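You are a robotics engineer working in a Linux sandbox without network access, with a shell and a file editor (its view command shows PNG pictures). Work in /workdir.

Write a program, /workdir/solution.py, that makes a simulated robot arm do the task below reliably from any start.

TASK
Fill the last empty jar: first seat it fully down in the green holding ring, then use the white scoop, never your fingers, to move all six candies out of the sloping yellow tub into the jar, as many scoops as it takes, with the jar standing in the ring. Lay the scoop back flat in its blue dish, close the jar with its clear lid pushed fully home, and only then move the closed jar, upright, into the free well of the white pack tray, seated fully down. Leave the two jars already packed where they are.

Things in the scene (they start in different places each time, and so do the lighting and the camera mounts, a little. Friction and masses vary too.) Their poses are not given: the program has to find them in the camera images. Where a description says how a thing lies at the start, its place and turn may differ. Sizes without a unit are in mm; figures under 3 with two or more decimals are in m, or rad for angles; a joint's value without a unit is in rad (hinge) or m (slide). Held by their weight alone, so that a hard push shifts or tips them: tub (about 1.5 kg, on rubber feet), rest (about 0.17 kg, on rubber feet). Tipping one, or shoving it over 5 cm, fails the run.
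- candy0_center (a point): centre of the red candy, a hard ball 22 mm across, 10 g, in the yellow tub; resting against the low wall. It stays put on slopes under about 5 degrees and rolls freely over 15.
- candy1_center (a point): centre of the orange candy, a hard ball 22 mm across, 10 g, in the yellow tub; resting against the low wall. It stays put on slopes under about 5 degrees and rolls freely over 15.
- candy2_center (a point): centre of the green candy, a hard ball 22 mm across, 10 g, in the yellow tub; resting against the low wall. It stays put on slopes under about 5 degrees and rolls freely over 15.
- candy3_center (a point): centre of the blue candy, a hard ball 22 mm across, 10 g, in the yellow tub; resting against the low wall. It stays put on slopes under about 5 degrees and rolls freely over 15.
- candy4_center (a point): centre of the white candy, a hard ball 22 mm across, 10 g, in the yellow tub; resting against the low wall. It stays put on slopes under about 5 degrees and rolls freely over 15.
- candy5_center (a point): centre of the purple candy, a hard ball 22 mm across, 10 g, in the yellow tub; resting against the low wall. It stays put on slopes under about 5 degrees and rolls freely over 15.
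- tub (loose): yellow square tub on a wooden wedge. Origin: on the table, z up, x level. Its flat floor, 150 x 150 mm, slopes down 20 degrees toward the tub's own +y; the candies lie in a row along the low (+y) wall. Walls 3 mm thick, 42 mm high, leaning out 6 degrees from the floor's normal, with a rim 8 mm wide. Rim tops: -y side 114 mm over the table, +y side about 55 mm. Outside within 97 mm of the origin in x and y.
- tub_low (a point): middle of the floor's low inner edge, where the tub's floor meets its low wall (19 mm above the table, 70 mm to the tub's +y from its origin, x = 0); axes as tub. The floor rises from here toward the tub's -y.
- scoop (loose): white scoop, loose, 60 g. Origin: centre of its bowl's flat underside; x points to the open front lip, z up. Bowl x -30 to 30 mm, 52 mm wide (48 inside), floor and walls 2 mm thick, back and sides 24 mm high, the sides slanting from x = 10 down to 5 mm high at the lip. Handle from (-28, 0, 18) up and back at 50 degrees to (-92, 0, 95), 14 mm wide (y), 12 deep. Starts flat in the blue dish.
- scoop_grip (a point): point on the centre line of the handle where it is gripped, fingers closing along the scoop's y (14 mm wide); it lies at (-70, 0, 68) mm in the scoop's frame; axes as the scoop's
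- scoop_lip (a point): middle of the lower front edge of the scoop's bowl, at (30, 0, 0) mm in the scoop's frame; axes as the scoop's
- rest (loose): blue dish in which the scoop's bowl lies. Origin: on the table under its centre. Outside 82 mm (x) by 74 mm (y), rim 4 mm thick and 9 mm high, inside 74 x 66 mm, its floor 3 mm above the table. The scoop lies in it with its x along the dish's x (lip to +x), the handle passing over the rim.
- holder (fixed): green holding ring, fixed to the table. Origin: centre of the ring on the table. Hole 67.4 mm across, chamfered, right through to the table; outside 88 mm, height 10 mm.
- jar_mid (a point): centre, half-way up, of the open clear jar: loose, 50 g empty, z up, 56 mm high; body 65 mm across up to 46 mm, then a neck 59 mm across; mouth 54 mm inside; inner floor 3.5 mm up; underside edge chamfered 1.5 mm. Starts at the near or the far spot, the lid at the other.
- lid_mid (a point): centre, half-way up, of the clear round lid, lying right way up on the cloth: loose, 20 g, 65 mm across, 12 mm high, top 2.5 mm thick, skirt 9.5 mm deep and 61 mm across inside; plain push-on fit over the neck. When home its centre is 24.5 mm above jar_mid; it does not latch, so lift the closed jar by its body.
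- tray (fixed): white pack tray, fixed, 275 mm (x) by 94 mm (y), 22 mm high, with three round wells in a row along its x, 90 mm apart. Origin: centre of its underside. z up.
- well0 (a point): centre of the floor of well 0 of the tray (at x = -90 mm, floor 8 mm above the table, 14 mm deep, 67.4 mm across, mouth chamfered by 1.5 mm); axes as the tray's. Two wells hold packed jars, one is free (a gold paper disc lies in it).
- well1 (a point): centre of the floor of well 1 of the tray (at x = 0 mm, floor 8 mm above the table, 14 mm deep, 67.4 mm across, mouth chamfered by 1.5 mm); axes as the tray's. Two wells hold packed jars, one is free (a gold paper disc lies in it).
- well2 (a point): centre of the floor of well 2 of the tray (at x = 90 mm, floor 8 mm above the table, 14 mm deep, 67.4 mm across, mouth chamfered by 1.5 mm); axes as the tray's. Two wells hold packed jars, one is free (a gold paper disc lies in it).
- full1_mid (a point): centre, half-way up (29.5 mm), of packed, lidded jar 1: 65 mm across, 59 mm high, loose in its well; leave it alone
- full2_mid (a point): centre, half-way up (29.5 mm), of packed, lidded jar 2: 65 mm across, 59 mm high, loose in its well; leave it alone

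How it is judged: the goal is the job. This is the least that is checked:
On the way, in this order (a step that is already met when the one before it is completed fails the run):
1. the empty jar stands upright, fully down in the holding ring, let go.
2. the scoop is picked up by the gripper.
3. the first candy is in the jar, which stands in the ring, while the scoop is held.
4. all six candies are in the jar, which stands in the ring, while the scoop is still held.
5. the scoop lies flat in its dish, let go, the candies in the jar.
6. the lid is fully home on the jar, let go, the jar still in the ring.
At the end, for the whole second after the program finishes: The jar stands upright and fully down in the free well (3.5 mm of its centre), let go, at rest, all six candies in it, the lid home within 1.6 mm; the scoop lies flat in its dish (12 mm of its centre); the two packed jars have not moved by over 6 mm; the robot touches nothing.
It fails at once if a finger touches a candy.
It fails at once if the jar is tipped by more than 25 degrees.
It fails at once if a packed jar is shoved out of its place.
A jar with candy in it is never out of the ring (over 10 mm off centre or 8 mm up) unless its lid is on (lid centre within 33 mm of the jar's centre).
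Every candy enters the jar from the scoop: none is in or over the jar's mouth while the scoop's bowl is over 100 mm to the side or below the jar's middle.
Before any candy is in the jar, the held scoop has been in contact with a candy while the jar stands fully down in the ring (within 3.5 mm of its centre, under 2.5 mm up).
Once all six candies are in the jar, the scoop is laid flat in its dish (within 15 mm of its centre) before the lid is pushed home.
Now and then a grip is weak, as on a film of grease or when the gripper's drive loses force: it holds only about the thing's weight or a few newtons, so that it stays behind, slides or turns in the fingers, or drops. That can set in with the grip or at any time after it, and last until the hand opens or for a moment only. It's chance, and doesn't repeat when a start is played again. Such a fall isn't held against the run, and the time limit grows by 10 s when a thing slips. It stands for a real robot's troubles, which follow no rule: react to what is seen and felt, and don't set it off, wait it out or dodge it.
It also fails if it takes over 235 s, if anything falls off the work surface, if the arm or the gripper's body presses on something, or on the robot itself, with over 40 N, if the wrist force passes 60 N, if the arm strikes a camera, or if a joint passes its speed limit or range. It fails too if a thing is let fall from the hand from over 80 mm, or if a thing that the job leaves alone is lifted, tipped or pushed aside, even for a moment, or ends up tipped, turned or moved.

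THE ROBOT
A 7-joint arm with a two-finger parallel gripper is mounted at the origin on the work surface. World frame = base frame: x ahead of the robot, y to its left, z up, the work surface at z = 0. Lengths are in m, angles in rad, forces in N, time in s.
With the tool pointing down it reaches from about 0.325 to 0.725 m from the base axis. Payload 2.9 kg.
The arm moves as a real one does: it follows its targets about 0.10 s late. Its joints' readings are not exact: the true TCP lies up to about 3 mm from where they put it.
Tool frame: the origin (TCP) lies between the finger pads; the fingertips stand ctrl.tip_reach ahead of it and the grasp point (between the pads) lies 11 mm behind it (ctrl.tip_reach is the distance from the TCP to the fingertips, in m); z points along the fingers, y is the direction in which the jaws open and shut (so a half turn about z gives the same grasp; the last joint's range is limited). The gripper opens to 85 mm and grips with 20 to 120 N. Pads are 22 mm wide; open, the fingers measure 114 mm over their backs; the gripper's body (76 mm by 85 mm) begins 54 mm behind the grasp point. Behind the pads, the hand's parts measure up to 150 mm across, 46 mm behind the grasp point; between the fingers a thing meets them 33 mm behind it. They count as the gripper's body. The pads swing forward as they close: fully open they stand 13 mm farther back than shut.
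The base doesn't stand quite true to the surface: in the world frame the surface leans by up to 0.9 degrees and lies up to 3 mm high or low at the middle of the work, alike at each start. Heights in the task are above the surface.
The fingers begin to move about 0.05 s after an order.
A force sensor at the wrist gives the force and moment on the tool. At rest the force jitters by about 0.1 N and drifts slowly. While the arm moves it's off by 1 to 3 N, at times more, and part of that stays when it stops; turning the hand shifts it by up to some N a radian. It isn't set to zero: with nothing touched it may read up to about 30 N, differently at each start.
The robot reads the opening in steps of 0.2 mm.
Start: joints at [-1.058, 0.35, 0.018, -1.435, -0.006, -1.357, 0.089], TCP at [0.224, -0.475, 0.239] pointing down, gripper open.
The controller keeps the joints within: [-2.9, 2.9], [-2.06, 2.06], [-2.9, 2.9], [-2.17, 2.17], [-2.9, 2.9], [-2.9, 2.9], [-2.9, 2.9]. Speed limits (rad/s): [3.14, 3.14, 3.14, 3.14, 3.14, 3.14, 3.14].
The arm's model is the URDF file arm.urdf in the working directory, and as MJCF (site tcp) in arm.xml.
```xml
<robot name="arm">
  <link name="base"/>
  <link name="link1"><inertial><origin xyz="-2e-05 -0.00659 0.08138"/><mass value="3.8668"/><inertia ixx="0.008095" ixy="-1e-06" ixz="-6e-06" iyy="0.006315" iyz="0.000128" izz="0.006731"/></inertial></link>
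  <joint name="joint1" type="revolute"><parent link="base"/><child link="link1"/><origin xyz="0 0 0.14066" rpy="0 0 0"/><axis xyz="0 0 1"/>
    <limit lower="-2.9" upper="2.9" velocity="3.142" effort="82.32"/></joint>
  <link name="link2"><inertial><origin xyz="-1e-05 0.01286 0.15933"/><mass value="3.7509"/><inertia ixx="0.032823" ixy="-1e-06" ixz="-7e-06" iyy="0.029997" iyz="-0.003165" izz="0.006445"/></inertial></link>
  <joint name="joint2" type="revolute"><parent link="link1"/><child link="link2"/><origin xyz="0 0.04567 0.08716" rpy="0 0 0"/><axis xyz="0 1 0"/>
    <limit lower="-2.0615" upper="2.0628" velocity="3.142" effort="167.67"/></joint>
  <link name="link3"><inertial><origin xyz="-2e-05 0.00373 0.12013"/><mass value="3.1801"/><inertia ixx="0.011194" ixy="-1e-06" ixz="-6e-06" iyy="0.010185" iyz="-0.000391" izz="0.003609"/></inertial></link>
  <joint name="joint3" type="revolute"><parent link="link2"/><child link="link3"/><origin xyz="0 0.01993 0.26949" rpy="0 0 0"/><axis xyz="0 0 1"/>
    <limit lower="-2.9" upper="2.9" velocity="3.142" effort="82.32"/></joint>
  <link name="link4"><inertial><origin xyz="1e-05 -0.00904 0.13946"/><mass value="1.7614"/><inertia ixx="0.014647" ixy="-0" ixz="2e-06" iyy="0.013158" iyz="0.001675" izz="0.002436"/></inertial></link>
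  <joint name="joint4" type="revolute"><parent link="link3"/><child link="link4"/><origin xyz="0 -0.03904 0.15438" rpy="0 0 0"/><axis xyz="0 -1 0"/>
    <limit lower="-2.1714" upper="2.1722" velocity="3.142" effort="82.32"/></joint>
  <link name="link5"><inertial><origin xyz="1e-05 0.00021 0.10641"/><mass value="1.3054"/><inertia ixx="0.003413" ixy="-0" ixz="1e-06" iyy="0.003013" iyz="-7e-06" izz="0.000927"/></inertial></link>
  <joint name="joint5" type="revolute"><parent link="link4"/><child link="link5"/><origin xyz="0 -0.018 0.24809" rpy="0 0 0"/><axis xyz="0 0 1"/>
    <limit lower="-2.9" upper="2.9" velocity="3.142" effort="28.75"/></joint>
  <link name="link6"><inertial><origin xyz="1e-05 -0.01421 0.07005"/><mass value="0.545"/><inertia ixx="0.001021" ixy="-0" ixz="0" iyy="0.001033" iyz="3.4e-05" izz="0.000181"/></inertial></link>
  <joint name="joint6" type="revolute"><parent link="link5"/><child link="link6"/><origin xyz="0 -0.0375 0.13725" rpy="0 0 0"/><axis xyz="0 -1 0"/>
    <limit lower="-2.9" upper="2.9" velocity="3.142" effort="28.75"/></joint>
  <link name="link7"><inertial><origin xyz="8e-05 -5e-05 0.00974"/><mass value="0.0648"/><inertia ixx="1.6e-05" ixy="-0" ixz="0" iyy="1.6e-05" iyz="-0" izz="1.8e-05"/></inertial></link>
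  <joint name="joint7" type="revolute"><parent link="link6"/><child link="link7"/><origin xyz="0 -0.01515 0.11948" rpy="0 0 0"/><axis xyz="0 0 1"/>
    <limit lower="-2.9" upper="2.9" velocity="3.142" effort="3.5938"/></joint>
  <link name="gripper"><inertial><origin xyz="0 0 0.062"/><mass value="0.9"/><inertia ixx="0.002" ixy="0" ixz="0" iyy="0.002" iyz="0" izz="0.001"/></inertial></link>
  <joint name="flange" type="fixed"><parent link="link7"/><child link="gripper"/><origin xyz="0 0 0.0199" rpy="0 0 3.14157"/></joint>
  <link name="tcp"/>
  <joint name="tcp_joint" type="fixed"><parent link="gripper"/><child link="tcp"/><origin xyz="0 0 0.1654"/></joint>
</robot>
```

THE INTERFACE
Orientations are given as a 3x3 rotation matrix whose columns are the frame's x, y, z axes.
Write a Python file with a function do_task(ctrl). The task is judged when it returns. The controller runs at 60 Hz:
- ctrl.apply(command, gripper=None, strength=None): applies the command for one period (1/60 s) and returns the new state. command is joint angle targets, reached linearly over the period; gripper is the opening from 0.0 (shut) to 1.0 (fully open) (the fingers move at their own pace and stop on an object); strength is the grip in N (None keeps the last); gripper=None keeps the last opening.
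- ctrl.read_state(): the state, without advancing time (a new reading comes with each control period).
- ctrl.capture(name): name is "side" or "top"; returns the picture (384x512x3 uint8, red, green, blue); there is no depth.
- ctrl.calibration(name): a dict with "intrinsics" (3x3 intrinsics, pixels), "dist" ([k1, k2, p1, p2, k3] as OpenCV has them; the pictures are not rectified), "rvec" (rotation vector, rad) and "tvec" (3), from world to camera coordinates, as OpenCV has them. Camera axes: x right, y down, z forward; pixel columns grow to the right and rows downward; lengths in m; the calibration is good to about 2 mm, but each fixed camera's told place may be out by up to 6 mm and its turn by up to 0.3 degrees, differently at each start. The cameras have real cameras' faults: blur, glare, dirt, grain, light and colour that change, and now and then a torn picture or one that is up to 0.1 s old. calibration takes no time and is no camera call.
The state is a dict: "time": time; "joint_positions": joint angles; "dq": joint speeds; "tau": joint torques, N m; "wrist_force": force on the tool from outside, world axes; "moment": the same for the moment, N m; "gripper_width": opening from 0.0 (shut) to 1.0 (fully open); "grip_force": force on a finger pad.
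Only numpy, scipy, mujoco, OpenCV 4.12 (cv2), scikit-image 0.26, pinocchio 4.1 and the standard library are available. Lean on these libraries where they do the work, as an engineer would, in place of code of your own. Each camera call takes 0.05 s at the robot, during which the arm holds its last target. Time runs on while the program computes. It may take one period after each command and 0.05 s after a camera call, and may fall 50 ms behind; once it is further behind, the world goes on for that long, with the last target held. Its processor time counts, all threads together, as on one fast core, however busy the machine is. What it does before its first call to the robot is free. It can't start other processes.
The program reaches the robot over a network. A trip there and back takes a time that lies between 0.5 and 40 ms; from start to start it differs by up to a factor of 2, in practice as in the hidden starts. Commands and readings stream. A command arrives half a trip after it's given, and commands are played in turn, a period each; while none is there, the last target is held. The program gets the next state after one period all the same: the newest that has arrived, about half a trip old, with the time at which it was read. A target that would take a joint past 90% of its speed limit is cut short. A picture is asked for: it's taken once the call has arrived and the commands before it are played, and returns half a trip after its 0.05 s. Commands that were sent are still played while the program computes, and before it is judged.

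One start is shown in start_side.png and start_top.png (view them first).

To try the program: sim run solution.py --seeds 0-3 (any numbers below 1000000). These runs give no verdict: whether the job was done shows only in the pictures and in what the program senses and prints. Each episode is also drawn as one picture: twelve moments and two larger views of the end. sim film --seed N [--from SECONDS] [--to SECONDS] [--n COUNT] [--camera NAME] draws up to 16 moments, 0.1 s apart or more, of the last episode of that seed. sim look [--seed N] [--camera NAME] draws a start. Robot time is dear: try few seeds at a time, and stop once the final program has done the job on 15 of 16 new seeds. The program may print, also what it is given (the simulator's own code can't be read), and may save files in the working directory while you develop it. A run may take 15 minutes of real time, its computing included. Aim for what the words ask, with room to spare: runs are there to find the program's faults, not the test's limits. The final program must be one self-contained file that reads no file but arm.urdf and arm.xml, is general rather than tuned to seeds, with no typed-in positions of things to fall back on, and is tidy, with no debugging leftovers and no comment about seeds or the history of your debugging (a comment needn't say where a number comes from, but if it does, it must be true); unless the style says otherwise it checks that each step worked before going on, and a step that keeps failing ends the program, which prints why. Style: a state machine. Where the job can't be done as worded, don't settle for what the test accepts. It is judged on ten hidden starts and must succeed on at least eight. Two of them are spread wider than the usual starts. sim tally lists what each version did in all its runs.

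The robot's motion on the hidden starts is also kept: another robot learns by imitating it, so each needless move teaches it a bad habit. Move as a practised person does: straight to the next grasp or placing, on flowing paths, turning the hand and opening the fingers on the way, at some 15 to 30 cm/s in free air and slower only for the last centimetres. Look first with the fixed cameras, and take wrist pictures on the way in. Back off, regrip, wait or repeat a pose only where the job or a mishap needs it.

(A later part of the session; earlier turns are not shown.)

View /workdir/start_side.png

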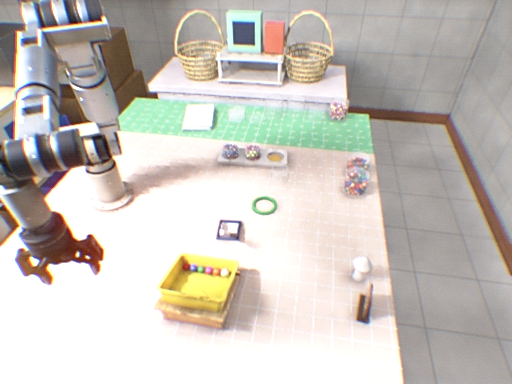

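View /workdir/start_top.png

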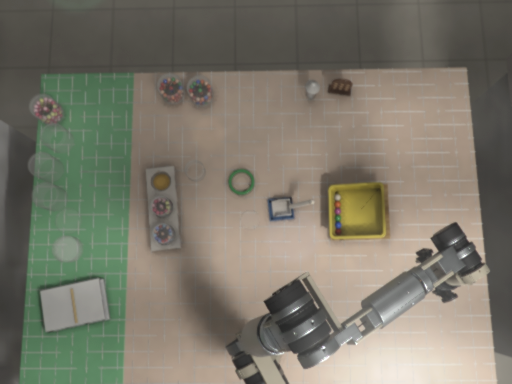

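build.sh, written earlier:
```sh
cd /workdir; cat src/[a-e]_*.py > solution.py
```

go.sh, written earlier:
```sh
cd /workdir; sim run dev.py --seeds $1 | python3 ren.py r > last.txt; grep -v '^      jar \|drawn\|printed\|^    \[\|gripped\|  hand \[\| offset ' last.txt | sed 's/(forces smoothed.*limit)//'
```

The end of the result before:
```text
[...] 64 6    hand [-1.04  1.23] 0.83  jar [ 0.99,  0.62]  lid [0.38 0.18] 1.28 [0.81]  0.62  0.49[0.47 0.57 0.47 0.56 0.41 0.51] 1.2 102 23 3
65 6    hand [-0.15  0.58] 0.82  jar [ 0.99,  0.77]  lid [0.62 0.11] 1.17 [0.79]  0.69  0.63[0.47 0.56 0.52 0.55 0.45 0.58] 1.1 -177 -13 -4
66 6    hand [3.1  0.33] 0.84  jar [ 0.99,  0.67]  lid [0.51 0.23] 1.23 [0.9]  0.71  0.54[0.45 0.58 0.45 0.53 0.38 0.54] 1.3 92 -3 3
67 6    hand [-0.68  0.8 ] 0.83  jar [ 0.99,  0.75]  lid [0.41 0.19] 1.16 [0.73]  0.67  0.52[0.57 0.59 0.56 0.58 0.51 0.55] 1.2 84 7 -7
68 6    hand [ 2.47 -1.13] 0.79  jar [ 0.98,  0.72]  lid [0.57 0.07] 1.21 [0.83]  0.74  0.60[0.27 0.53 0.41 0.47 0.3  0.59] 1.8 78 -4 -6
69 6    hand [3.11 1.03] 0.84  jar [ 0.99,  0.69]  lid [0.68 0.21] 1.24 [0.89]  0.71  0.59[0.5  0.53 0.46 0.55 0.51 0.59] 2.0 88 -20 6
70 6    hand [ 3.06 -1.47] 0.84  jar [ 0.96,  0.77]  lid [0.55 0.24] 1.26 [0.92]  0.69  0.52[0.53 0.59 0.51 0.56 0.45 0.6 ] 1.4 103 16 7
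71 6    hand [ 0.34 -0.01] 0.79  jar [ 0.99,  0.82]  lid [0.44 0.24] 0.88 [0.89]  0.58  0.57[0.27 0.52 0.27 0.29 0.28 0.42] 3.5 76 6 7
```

```bash
cd /workdir && wc -l src/*.py && cat src/a_base.py src/b_see.py
```

```bash
cd /workdir && cat src/c_move.py; cat build.sh go.sh
```

```bash
cd /workdir && cat src/d_job.py
```

```text
  162 src/a_base.py
  619 src/b_see.py
  351 src/c_move.py
  503 src/d_job.py
   50 src/z_dev.py
 1685 total
"""Fill the last jar with candies, close it and pack it.

The file has four parts: the shapes of the things, seeing, moving, and the state machine that does
the job. All places are in the frame of the work surface (z = 0 on the cloth), in m and rad.
"""
from collections import Counter, deque
from dataclasses import dataclass
from itertools import product

import cv2
import mujoco
import numpy as np
from scipy import ndimage
from scipy.optimize import least_squares, minimize
from scipy.spatial.transform import Rotation

cv2.setNumThreads(1)
DEBUG = False

# ---------------------------------------------------------------------------------------------
# Shapes
# ---------------------------------------------------------------------------------------------
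MM = 1e-3
DEG = np.pi / 180

# The lean of the surface against the robot's base, measured by touching it with the fingertips.
SURFACE_HEIGHT = 5.3 * MM
SURFACE_SLOPE = (-0.0100, -0.0098)

JAR_RADIUS = 32.5 * MM
JAR_HEIGHT = 56 * MM
CLOSED_HEIGHT = 58.5 * MM
LID_HOME = 46.5 * MM            # lower edge of the lid over the jar's underside
RING_HEIGHT = 10 * MM
WELL_FLOOR = 8 * MM
WELL_PITCH = 90 * MM
TRAY_HEIGHT = 22 * MM
DISH_FLOOR = 3 * MM
CANDY_RADIUS = 11 * MM
TUB_SLOPE = 20 * DEG
FULL_OPENING = 85 * MM


def frame(x=0.0, y=0.0, z=0.0, yaw=0.0, pitch=0.0, roll=0.0):
    """4x4 transform of a pose. A positive pitch points the x axis downward."""
    T = np.eye(4)
    T[:3, :3] = Rotation.from_euler("ZYX", [yaw, pitch, roll]).as_matrix()
    T[:3, 3] = x, y, z
    return T


def pose_of(T):
    return np.r_[T[:3, 3], Rotation.from_matrix(T[:3, :3]).as_euler("ZYX")]


def moved(T, points):
    return np.asarray(points) @ T[:3, :3].T + T[:3, 3]


def placed(T, shape):
    return [[moved(T, piece) for piece in patch] for patch in shape]


def heading(yaw):
    return np.array([np.cos(yaw), np.sin(yaw)])


def wrapped(angle, period=2 * np.pi):
    return (angle + period / 2) % period - period / 2


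SURFACE = frame(z=SURFACE_HEIGHT, pitch=-SURFACE_SLOPE[0], roll=SURFACE_SLOPE[1])
BASE = np.linalg.inv(SURFACE)
# The tub's floor in the tub's frame: origin in the middle of the low edge, z along the normal.
TUB_FLOOR = frame(0, 70 * MM, 19 * MM, roll=-TUB_SLOPE)


# A shape is a list of patches of one colour each, painted in order. A patch is a list of convex
# pieces, and a piece an array of corners. The helpers that make pieces take mm.
def disc(radius, *heights, x=0.0, y=0.0):
    a = np.linspace(0, 2 * np.pi, 32, endpoint=False)
    return MM * np.vstack([np.c_[x + radius * np.cos(a), y + radius * np.sin(a), np.full(32, z)]
                           for z in heights])


def box(xs, ys, zs):
    return MM * np.array([(x, y, z) for x in xs for y in ys for z in zs], float)


def underside(xs, ys, z):
    """Points all over a level rectangle."""
    return box(*(np.linspace(*ends, int(np.ptp(ends) / 8) + 2) for ends in (xs, ys)), [z])


def tube(inner, outer, low, high):
    rims = np.stack([disc(r, z) for r in (inner, outer) for z in (low, high)], axis=1)
    return [np.vstack([rims[i - 1], rims[i]]) for i in range(len(rims))]


def tub_outline(half, corner, height):
    c = half - corner
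    corners = [disc(corner, height, x=x, y=y - 75) for x in (-c, c) for y in (-c, c)]
    return moved(TUB_FLOOR, np.vstack(corners))


def in_sectors(*tubes):
    """Tubes cut into eight patches, since a round wall's shade changes on the way round."""
    return [[piece for t in tubes for piece in t[i:i + 4]] for i in range(0, 32, 4)]


def handle_section(x, z):
    return np.vstack([box([x + 4.6], [-7, 7], [z + 3.9]), box([x - 4.6], [-7, 7], [z - 3.9])])


def bowl_side(ys):
    return np.vstack([box([-30, 10], ys, [0, 24]), box([30], ys, [0, 5])])


RING = [tube(35, 43.3, 6, 10)]       # the part of it that shows green
TUB = np.vstack([tub_outline(78, 10, -3), tub_outline(87.4, 19, 42)])
WELL = [[disc(35, 22)], [disc(29, 8.5)], tube(35, 50, 22, 22)]
JAR = [[disc(31, 2)]] + in_sectors(tube(30, 32.5, 0, 46), tube(27, 29.5, 46, 56))
LID = [[disc(32.5, 11)], tube(30.5, 32.5, 0, 10)]
BOWL = [box([-30, 30], [-26, 26], [0, 2]), box([-30, -28], [-26, 26], [0, 24]),
        bowl_side([-26, -24]), bowl_side([24, 26])]
HANDLE_SLICES = [handle_section(-28 - 64 * s, 18 + 77 * s) for s in np.linspace(0, 1, 13)]
HANDLE = np.vstack([HANDLE_SLICES[0], HANDLE_SLICES[-1]])
SCOOP = [BOWL[:1], BOWL[1:], [HANDLE], HANDLE_SLICES[-1:]]
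SCOOP_POINTS = np.vstack([underside((-30, 30), (-26, 26), 0)] + BOWL + HANDLE_SLICES)
DISH = [[box([-41, 41], [-37, 37], [0, 9])], [box([-37, 37], [-33, 33], [9])]]
SCOOP_IN_DISH = DISH + placed(frame(z=DISH_FLOOR), SCOOP)


def finger_setback(opening):
    """How much farther back the fingertips stand at this opening than when shut."""
    link, offset = 57.5 * MM, 5.5 * MM
    return np.sqrt(link ** 2 - offset ** 2) - np.sqrt(link ** 2 - (opening / 2 - offset) ** 2)


def hand_shape(opening):
    """The hand as it shows in pictures, in the hand frame: origin at the TCP, z up the hand's
    axis, y across the jaws. The sizes were fitted to pictures of the hand, the height of the whole
    to where things were then met by touch."""
    def link(a, b, radius, half_width):
        ends = np.vstack([disc(radius, -half_width, half_width, x=y, y=z)[::4] for y, z in (a, b)])
        return ends[:, [2, 0, 1]]

    half, tip = opening / 2 / MM, finger_setback(opening) / MM - 8
    pivot, crank = np.array([13.2, 93.9]), np.array([30.6, 101.3])
    knuckle = np.array([half + 7.7, tip + 43.3])
    heel = knuckle + [17.8, 6.7]
    elbow = crank + 33.4 * heading(43.2 * DEG + np.arctan2(*(knuckle - pivot)[::-1]))
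    finger = [link(pivot, knuckle, 4.8, 13), link(crank, elbow, 2.8, 4.4), link(elbow, heel, 5.3, 11),
              link(knuckle, heel, 1.1, 9)]
    pad = np.vstack([box([-7.5, 7.5], [half, half + 8.5], [tip]),
                     box([-7.5, 7.5], [half, half + 12.8], [tip + 18, tip + 40])])
    palm = np.vstack([disc(35.3, 121), box([-9, 9], [-16.6, 16.6], [65.6]), box([-7, 7], [-40, 40], [93])])
    mirror = [1, -1, 1]
    black = [disc(35.3, 121, 160), palm] + finger + [piece * mirror for piece in finger]
    return placed(frame(z=3 * MM), [[pad, pad * mirror], black])


# ---------------------------------------------------------------------------------------------
# Seeing
# ---------------------------------------------------------------------------------------------
class Trouble(Exception):
    """A step did not work."""


class Grid:
    """Pixels of a picture rectified onto a plane: rows along the plane's x, columns along its y."""

    def __init__(self, xs, ys, step):
        self.origin, self.step = np.array([xs[0], ys[0]]), step
        self.xy = np.stack(np.meshgrid(np.arange(*xs, step), np.arange(*ys, step), indexing="ij"), -1)

    def distance(self, xy):
        return np.hypot(self.xy[..., 0] - xy[0], self.xy[..., 1] - xy[1])

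    def peak(self, score):
        index = np.unravel_index(np.argmax(score), score.shape)
        return self.xy[index], score[index]

    def sample(self, image, xy):
        cells = np.moveaxis((xy - self.origin) / self.step, -1, 0)
        return ndimage.map_coordinates(image, cells, order=1, mode="nearest")

    def band_mean(self, image, inner, outer):
        """Mean over a ring around each pixel."""
        n = int(outer / self.step)
        radius = np.hypot(*np.mgrid[-n:n + 1, -n:n + 1]) * self.step
        kernel = ((radius >= inner) & (radius <= outer)).astype(np.float32)
        return cv2.filter2D(image.astype(np.float32), -1, kernel / kernel.sum())


PLAN = Grid((0.2, 0.82), (-0.58, 0.62), 2.5 * MM)
FLOOR = Grid((-66 * MM, 66.5 * MM), (-130 * MM, -5 * MM), 1 * MM)
IN_REACH = (PLAN.distance((0, 0)) > 0.3) & (PLAN.distance((0, 0)) < 0.78)
LID_MIX = (0.85, 0.15, 0)       # a mix of red, green and blue in which the cloth's pattern vanishes
JAR_MIXES = [(1.9, -0.4, -0.5), (2, -1, -1)]    # mixes that show the jar's wall dark: in light, in deep shade
SPREAD = {"top": np.array([1, 1]), "side": np.array([1, 1.6])}  # shading blurs heights in the side view
CANDY_HUES = [(0, 18), (25, 16), (130, 45), (228, 30), (310, 35)]    # middle and width, degrees


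class Camera:
    """A fixed camera. `tweak` is the turn and shift that correct its told pose."""

    def __init__(self, calibration, fringe):
        self.K, self.dist = np.array(calibration["intrinsics"]), np.array(calibration["dist"])
        told = np.eye(4)
        told[:3, :3] = Rotation.from_rotvec(np.ravel(calibration["rvec"])).as_matrix()
        told[:3, 3] = np.ravel(calibration["tvec"])
        self.told = told @ SURFACE
        self.tweak = np.zeros(6)
        self.fringe = fringe

    def pose(self):
        turn = cv2.Rodrigues(self.tweak[:3])[0]
        return turn @ self.told[:3, :3], turn @ self.told[:3, 3] + self.tweak[3:]

    def project(self, points):
        R, t = self.pose()
        points = np.array(points, float).reshape(-1, 3)
        return cv2.projectPoints(points, cv2.Rodrigues(R)[0], t, self.K, self.dist)[0][:, 0]

    def lift(self, pixel, height):
        """Where the ray through a pixel is at this height."""
        R, t = self.pose()
        ray = R.T @ np.r_[cv2.undistortPoints(np.array([[pixel]], float), self.K, self.dist).ravel(), 1]
        eye = -R.T @ t
        return (eye + ray * (height - eye[2]) / ray[2])[:2]

    def rectify(self, image, grid, plane):
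        R, t = self.pose()
        corner = moved(plane, np.r_[grid.origin, 0])
        H = np.c_[R @ plane[:3, 1] * grid.step, R @ plane[:3, 0] * grid.step, R @ corner + t]
        maps = cv2.initUndistortRectifyMap(self.K, self.dist, np.linalg.inv(H), np.eye(3),
                                           grid.xy.shape[1::-1], cv2.CV_32FC1)
        return cv2.remap(image, *maps, cv2.INTER_LINEAR, borderMode=cv2.BORDER_REPLICATE)

    def develop(self, shots):
        """One picture from several, without colour fringes, in which the cloth is (1, 1, 1)."""
        u, v = self.project(box(range(300, 750, 25), range(-350, 350, 25), [0])).astype(int).T
        shots = [s / np.maximum(np.median(s[v, u], axis=0), 1).astype(np.float32) for s in shots]
        image = sum(shots) / len(shots)
        if len(shots) > 2:      # leaving out the extremes gets rid of a torn picture
            image = (sum(shots) - np.max(shots, axis=0) - np.min(shots, axis=0)) / (len(shots) - 2)
        for channel, scale in ((0, 1 - self.fringe), (2, 1 + self.fringe)):
            zoom = cv2.getRotationMatrix2D(tuple(self.K[:2, 2]), 0, scale)
            image[..., channel] = cv2.warpAffine(image[..., channel], zoom, image.shape[1::-1],
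                                                 borderMode=cv2.BORDER_REPLICATE)
        return image

    def silhouette(self, pieces, grow=2):
        mask = np.zeros((384, 512), np.uint8)
        for piece in pieces:
            pixels = np.clip(self.project(piece), -2000, 2000).round().astype(np.int32)
            cv2.fillConvexPoly(mask, cv2.convexHull(pixels), 1)
        return cv2.dilate(mask, None, iterations=grow)

    def render(self, shape, clear=False, margin=5, fine=6):
        """How much of each pixel each patch covers, and the top left pixel of that window."""
        pieces = [piece for patch in shape for piece in patch]
        pixels = self.project(np.vstack(pieces))
        corner = np.floor(pixels.min(0)).astype(int) - margin
        size = np.ceil(pixels.max(0)).astype(int) + margin + 1 - corner
        pixels = np.round((pixels - corner + 0.5) * fine - 0.5).astype(np.int32)
        outlines = iter(np.split(pixels, np.cumsum([len(piece) for piece in pieces])))
        masks = np.zeros((len(shape), size[1] * fine, size[0] * fine), np.uint8)
        for i, patch in enumerate(shape):
            for _ in patch:
                cv2.fillConvexPoly(masks[i], cv2.convexHull(next(outlines)), 255)
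            if not clear:
                masks[:i] &= ~masks[i]
        cover = np.dstack([cv2.resize(m, tuple(size), interpolation=cv2.INTER_AREA) for m in masks])
        return ndimage.gaussian_filter(cover / np.float32(255), (0.7, 0.7, 0)), corner


def brightness(image):
    return image @ np.float32([0.3, 0.55, 0.15])


def greenness(image):
    return np.maximum(image[..., 1] - np.maximum(image[..., 0], image[..., 2]), 0) / (brightness(image) + 0.2)


def yellowness(image):
    return (np.minimum(image[..., 0], image[..., 1]) - image[..., 2]) / (brightness(image) + 0.1)


def tub_colour(image):
    """High on the tub, low on the cloth and on the wedge, which is redder."""
    redder = np.maximum(image[..., 0] - image[..., 1], 0) / (brightness(image) + 0.1)
    return np.maximum(yellowness(image) - 0.8 * redder, 0)


def faint_detail(image, weights):
    """Small local changes of a mix of the colours, which is all that clear things show."""
    level = np.log(np.maximum(image, 0) + 0.05) @ np.float32(weights)
    coarse = cv2.medianBlur(np.clip(level * 100 + 180, 0, 255).astype(np.uint8), 21)
    return level - (cv2.GaussianBlur(np.float32(coarse), (0, 0), 2) - 180) / 100


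def painted_out(image, mask):
    keep = np.float32(mask == 0)[..., None]
    around = cv2.GaussianBlur(image * keep, (0, 0), 5) / (cv2.GaussianBlur(keep, (0, 0), 5)[..., None] + 1e-9)
    return np.where(keep, image, around)


def window(image, corner, size):
    centre = corner + (np.array(size) - 1) / 2
    return np.atleast_3d(cv2.getRectSubPix(image, tuple(size), tuple(map(float, centre))))


def align(camera, image, shape, reach=3, clear=False, backdrop=None, hidden=None):
    """Slide a shape over a picture, its patches taking whatever colours fit best.

    Returns the shift in pixels and the share of the picture's contrast that the shape explains.
    `backdrop` is a grey picture of the scene without the thing. `hidden` masks pixels to leave out.
    """
    cover, corner = camera.render(shape, clear)
    size = cover.shape[1::-1]
    near = ndimage.binary_dilation(cover.sum(2) > 0.2, iterations=3)
    if hidden is not None:
        near &= window(hidden, corner, size)[..., 0] == 0
    if cover[near].sum() < 0.3 * cover.sum():
        return np.zeros(2), 0.0
    rows, columns = np.nonzero(near)
    ground = np.c_[np.ones(len(rows)), rows / size[1] - 0.5, columns / size[0] - 0.5]

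    def regressors(cover, corner):
        behind = 1 if clear else 1 - cover[near].sum(1, keepdims=True)
        if backdrop is not None:
            behind = behind * window(backdrop, corner, size)[near]
        return np.c_[cover[near], behind * ground]

    def colours(A, seen, weight=1.0):
        return np.linalg.solve(A.T @ (A * weight) + 1e-3 * np.eye(A.shape[1]), A.T @ (seen * weight))

    def explained(cover, corner):
        seen, A = window(image, corner, size)[near], regressors(cover, corner)
        left = [np.sum((seen - B @ colours(B, seen)) ** 2) + 1e-5 * len(seen) for B in (A, ground)]
        return 1 - left[0] / left[1]
< truncated lines 350-530 >
...lowness(backdrop) - 0.3, 0, 0.2)      # in the tub, any grey will do
    evidence = np.clip(np.minimum((tint - 0.045) / 0.04, (0.36 - vivid) / 0.12), -1, 1)
    evidence = np.minimum(evidence, np.clip((brightness(image) - 0.3) / 0.15, -1, 1))
    return cv2.GaussianBlur(cv2.morphologyEx(evidence, cv2.MORPH_OPEN, np.ones((3, 3))), (0, 0), 1)


class Scene:
    """Where things are. Sightings of them and of the robot's own hand are adjusted together,
    which also takes the error out of the cameras' told poses."""

    def __init__(self, ctrl, arm):
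        self.ctrl, self.arm = ctrl, arm
        self.cameras = {"top": Camera(ctrl.calibration("top"), fringe=0.0),
                        "side": Camera(ctrl.calibration("side"), fringe=0.005)}
        self.xy, self.yaw = {}, {}
        self.tray_middle, self.cloth = 0, IN_REACH
        self.sightings = []     # camera, thing (None for the hand), point on it, pixel, uncertainty
        self.backdrop = {}

    def pictures(self, count=1, names=("top", "side")):
        shots = [[self.ctrl.capture(name) for name in names] for _ in range(count)]
        self.arm.state = self.ctrl.read_state()
        return {name: self.cameras[name].develop(row) for name, row in zip(names, zip(*shots))}

    def changes(self, pictures):
        """The pictures divided by the first ones, so that all that has not moved looks like cloth."""
        return {name: (image + 0.1) / (self.backdrop[name] + 0.1) for name, image in pictures.items()}

    def at(self, thing):
        return frame(*self.xy[thing], 0, self.yaw.get(thing, 0))

    def note(self, name, thing, point, shift=(0, 0), sigma=0.25):
        """Record that a point on a thing shows `shift` pixels from where it is now believed to be."""
        pixel = self.cameras[name].project(point + np.r_[self.xy.get(thing, (0, 0)), 0])[0] + shift
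        self.sightings.append((name, thing, np.array(point), pixel, sigma * np.ones(2)))

    def forget(self, thing):
        self.sightings = [s for s in self.sightings if s[1] != thing]

    def adjust(self):
        things = sorted({s[1] for s in self.sightings} - {None})
        told_error = np.tile([0.15 * DEG] * 3 + [3 * MM] * 3, 2)

        def errors(p):
            self.xy.update(zip(things, p[12:].reshape(-1, 2).copy()))
            out = [p[:12] / told_error]
            for (name, camera), tweak in zip(self.cameras.items(), p[:12].reshape(2, 6)):
                camera.tweak = tweak.copy()
                _, seen, points, pixels, sigmas = zip(*(s for s in self.sightings if s[0] == name))
                points = np.array(points)
                points[:, :2] += [self.xy.get(thing, (0, 0)) for thing in seen]
                out.append(((camera.project(points) - pixels) / sigmas).ravel())
            return np.concatenate(out)

        start = np.concatenate([c.tweak for c in self.cameras.values()] + [self.xy[t] for t in things])
        return errors(least_squares(errors, start, loss="soft_l1", f_scale=1.5, ftol=1e-3, x_scale=MM).x)

    def sight_hand(self, image=None, sigma=0.25):
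        """Tie the cameras to the arm by where the hand, which must be still, shows in the side view."""
        image = self.pictures(names=["side"])["side"] if image is None else image
        camera, hand = self.cameras["side"], self.arm.hand_frame()
        backdrop = self.backdrop["side"][..., 1].copy() if self.backdrop else None
        shift, share = align(camera, image[..., 1].copy(), placed(hand, hand_shape(self.arm.opening)), 4,
                             backdrop=backdrop, hidden=camera.silhouette([moved(hand, disc(40, 165, 230))]))
        if DEBUG: print("   hand", shift, round(share, 2))
        if share > 0.3:
            edge_on = hand[1, 1] ** 2       # one finger hides the other
            self.note("side", None, moved(hand, [0, 0, 50 * MM]), shift, sigma * np.array([1, 1 + 4 * edge_on]))
        self.adjust()

    def sight(self, name, thing, image, shape, reach=3, hidden=None, clear=False, enough=0.4, sigma=0.25):
        shift, share = align(self.cameras[name], image, placed(self.at(thing), shape), reach, clear,
                             hidden=hidden)
        if share > enough:
            self.note(name, thing, [0, 0, np.vstack(shape[0])[:, 2].mean()], shift, sigma * SPREAD[name])
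        return share

    def sight_tub(self, pictures):
        yaws = []
        for name, camera in self.cameras.items():
            self.xy["tub"], self.yaw["tub"] = trace_tub(camera, pictures[name], self.xy["tub"], self.yaw["tub"])
            self.note(name, "tub", [0, 0, 75 * MM], sigma=0.35 * SPREAD[name])
            yaws.append(self.yaw["tub"])
        self.yaw["tub"] = np.average(yaws, weights=[3, 1])

    def survey(self):
        """Find everything, with the arm still in its start pose."""
        self.sightings, self.backdrop, self.cloth = [], {}, IN_REACH
        pictures = self.pictures(4)
        top, image, xy, yaw = self.cameras["top"], pictures["top"], self.xy, self.yaw
        xy["tub"], yaw["tub"] = spot_tub(top, image)
        self.sight_tub(pictures)
        self.sight_hand(pictures["side"], sigma=0.8)
        xy["ring"] = spot_ring(top, image, self.free_cloth("tub"))
        xy["well"], yaw["well"], self.tray_middle = spot_tray(top, image, self.free_cloth("tub", "ring"))
        xy["dish"], rough = spot_dish(top, image, self.free_cloth("tub", "ring", "well"))
        yaw["dish"] = best_yaw(top, image, SCOOP_IN_DISH, xy["dish"], rough)
        for name, camera in self.cameras.items():
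            hidden = camera.silhouette([moved(self.at("tub"), TUB)], grow=1)
            self.sight(name, "ring", greenness(pictures[name]), RING, hidden=hidden, sigma=0.15)
            self.sight(name, "well", pictures[name], WELL)
            self.sight(name, "dish", pictures[name], SCOOP_IN_DISH, hidden=hidden, sigma=0.3)
            self.adjust()
        green = top.rectify(greenness(image), PLAN, frame()) > 0.08
        self.cloth = IN_REACH & (PLAN.band_mean(green, 0, 50 * MM) < 0.5)   # not the mat with the spare jars
        self.find_jar(pictures, self.free_cloth("tub", "ring", "well", "dish"))
        self.find_lid(pictures, self.free_cloth("tub", "ring", "well", "dish", "jar"))
        for name, camera in self.cameras.items():
            clear = camera.silhouette([moved(self.at("jar"), disc(33, 0, 56)), moved(self.at("lid"), disc(33, 0, 12))])
            self.backdrop[name] = painted_out(pictures[name], clear)
        return pictures

    def free_cloth(self, *things):
        """Where the middle of a further thing can be."""
        free = self.cloth.copy()
        for thing in things:
            xy, yaw = self.xy[thing], self.yaw.get(thing, 0)
            if thing == "tub":
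                free &= ~square_mask(xy, yaw, 115 * MM, 115 * MM)
            elif thing == "well":
                free &= ~square_mask(xy + self.tray_middle * WELL_PITCH * heading(yaw), yaw, 160 * MM, 70 * MM)
            else:
                free &= PLAN.distance(xy) > 62 * MM
        return free

    def find_jar(self, pictures, free):
        found = []
        for mix in JAR_MIXES:
            detail = faint_detail(pictures["top"], mix)
            line, _ = circle_evidence(self.cameras["top"], cv2.GaussianBlur(detail, (0, 0), 1.1),
                                      30 * MM, 30 * MM, contrast=0.008)
            found.append((*PLAN.peak(line * free), detail))
        xy, score, detail = max(found, key=lambda f: f[1])
        if DEBUG: print("  jar", [f[:2] for f in found])
        if score < 0.6:
            raise Trouble("the jar is not to be seen")
        self.forget("jar")
        self.xy["jar"] = xy
        self.sight("top", "jar", np.clip(detail, -0.15, 0.06), JAR, 1, clear=True, enough=0)
        self.adjust()

    def find_lid(self, pictures, free):
        detail = {name: faint_detail(image, LID_MIX) for name, image in pictures.items()}
        top, side = (circle_evidence(camera, detail[name], 32 * MM, 7 * MM, contrast=0.004).mean(0)
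                     for name, camera in self.cameras.items())
        xy, score = PLAN.peak((top + side / 2) * free)
        if DEBUG: print("  lid", xy, score, PLAN.sample(top, xy[None]), PLAN.peak((top + side / 2) * free * (PLAN.distance(xy) > .05)), PLAN.peak(top * free * (PLAN.distance(xy) > .05)))
        if score < 0.75:
            raise Trouble("the lid is not to be seen")
        self.forget("lid")
        self.xy["lid"] = xy
        for name, sigma in (("top", 0.15), ("side", 0.35)):
            self.sight(name, "lid", np.clip(detail[name], -0.06, 0.06), LID, 1, clear=True, enough=0.15, sigma=sigma)
        self.adjust()

    def find_full_jar(self, pictures, near):
        """Find the jar by the candies in it."""
        change = np.log(self.cameras["top"].rectify(self.changes(pictures)["top"], PLAN, frame(z=20 * MM)))
        coloured = np.ptp(change, axis=2) > 0.25
        xy, score = PLAN.peak(PLAN.band_mean(coloured, 0, 31 * MM) * near * self.free_cloth("tub", "dish"))
        if score < 0.35:
            raise Trouble("the filled jar is not to be seen")
        seats = [self.xy[seat] for seat in ("ring", "well") if np.linalg.norm(self.xy[seat] - xy) < 8 * MM]
        return seats[0] if seats else xy

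    def find_scoop(self, pictures, lost_at, ground):
        """The frame of the scoop, which has fallen near the frame `lost_at` and rests on `ground`:
        the one whose outline covers the most of its colour in both pictures."""
        evidence = {name: scoop_evidence(pictures[name], self.backdrop[name]) * (1 - camera.silhouette(self.arm.bulk()))
                    for name, camera in self.cameras.items()}
        pieces, fine, middle = BOWL + [HANDLE], 3, np.array([-20, 0, 20]) * MM
        corners, cuts = np.vstack(pieces) - middle, np.cumsum([len(piece) for piece in pieces])[:-1]
        enlarged = {name: cv2.resize(image, None, fx=fine, fy=fine) for name, image in evidence.items()}

        def outline(name, pose, scale):
            pixels = np.int32((self.cameras[name].project(moved(frame(*pose), corners)) + 0.5) * scale)
            corner = pixels.min(0)
            mask = np.zeros(np.ptp(pixels, axis=0)[::-1] + 1, np.float32)
            for piece in np.split(pixels - corner, cuts):
                cv2.fillConvexPoly(mask, cv2.convexHull(piece), 1)
            return mask, corner

        def resting_height(pose):
            return ground.lowest([pose], SCOOP_POINTS * [0.9, 0.75, 1] - middle)[0]

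        def misfit(pose):
            afloat = pose[2] - resting_height(pose)     # it may lie on candies, but not inside things
            total = max(600 * afloat, -5000 * afloat) + 15 * np.abs(pose[4:]).sum()
            for name, weight in (("top", 1.0), ("side", 0.5)):
                mask, corner = outline(name, pose, fine)
                total -= weight * np.vdot(mask, window(enlarged[name], corner, mask.shape[::-1])) / fine ** 2
            return total

        guesses, (x, y, _, yaw, _, _), top = [], pose_of(lost_at), self.cameras["top"]
        for turn, pitch, roll in product(range(-60, 61, 12), (-50, -25, 0, 20, 45), (-90, -30, 0, 30, 90)):
            pose = np.array([x, y, 40 * MM, yaw + turn * DEG, pitch * DEG, roll * DEG])
            mask, corner = outline("top", pose, 1)
            area = window(evidence["top"], corner - 45, np.add(mask.shape[::-1], 90))
            shift = np.subtract(cv2.minMaxLoc(cv2.matchTemplate(area, mask, cv2.TM_CCORR))[3], 45)
            pixel = top.project(pose[:3])[0] + shift
            pose[:2] = top.lift(pixel, pose[2])
            pose[2] = resting_height(pose)
            pose[:2] = top.lift(pixel, pose[2])
            guesses.append(pose)
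        steps = np.array([4 * MM] * 3 + [8 * DEG] * 3)
        for keep in (4, 2, 1):
            guesses = [polish(misfit, pose, steps) for pose in sorted(guesses, key=misfit)[:keep]]
        if DEBUG: print("   scoop", guesses[0] / ([MM] * 3 + [DEG] * 3), misfit(guesses[0]), resting_height(guesses[0]) / MM)
        if misfit(guesses[0]) > -40:
            raise Trouble("the scoop is not to be seen")
        pose = guesses[0]
        floor = max(resting_height(pose * [1, 1, 1, 1, 0, 0]), middle[2])
        if np.hypot(*pose[4:]) < 18 * DEG and floor - middle[2] < DISH_FLOOR + MM:   # nothing there to lean on
            start = pose[[0, 1, 3]]
            x, y, yaw = polish(lambda p: misfit(np.r_[p[:2], floor, p[2], 0, 0]), start, steps[[0, 1, 3]])
            pose = x, y, floor, yaw
        return frame(*pose) @ frame(*-middle)

    def stray_candy(self, pictures, scoop):
        """Where a candy lies on the cloth, if one does."""
        total, views = 0, 0
        things = [moved(self.at("tub"), TUB), moved(self.at("ring"), disc(46, 0, 56)),
                  moved(self.at("dish"), DISH[0][0]), moved(scoop, SCOOP_POINTS),
                  moved(self.at("well"), box(np.add((-138, 138), 90 * self.tray_middle), (-40, 40), (22, 67)))]
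        for name, camera in self.cameras.items():
            new = candy_scores(pictures[name]) - np.maximum(candy_scores(self.backdrop[name]), 0)
            in_view = np.float32(1 - camera.silhouette(self.arm.bulk() + things, grow=3))
            new, in_view = (camera.rectify(image, PLAN, frame(z=CANDY_RADIUS)) for image in (new, in_view))
            total, views = total + new * in_view[..., None], views + in_view
        xy, score = PLAN.peak(total.max(2) / np.maximum(views, 1.3) * self.cloth)
        if DEBUG: print("   stray", xy, score)
        return xy if score > 0.33 else None

    def candies_in_tub(self, pictures, expected):
        """Places on the tub's floor of the candies in it, by colour. A fainter sign is enough for
        those that are expected there."""
        floor = self.at("tub") @ TUB_FLOOR @ frame(z=CANDY_RADIUS)
        total, views = 0, 0
        for name, camera in self.cameras.items():
            outline = camera.project(moved(self.at("tub"), TUB)).astype(int)
            (u0, v0), (u1, v1) = np.maximum(outline.min(0), 0), outline.max(0)
            scores = np.zeros((384, 512, 6), np.float32)
            scores[v0:v1, u0:u1] = candy_scores(pictures[name][v0:v1, u0:u1])
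            mouth = camera.silhouette([moved(self.at("tub"), tub_outline(78, 10, 42))], grow=0)
            in_view = camera.rectify(np.float32(mouth > camera.silhouette(self.arm.bulk())), FLOOR, floor)
            total = total + camera.rectify(scores, FLOOR, floor) * in_view[..., None]
            views = views + in_view
        scores = total / np.maximum(views, 1)[..., None]
        if DEBUG: print(scores.max((0, 1)).round(2))
        scores *= scores > [0.14 if colour in expected else 0.32 for colour in range(6)]
        found = {}
        while scores.max() > 0:
            colour = int(np.argmax(scores.max((0, 1))))
            found[colour], _ = FLOOR.peak(scores[..., colour])
            scores[FLOOR.distance(found[colour]) < 15 * MM] = scores[..., colour] = 0
        return found
```

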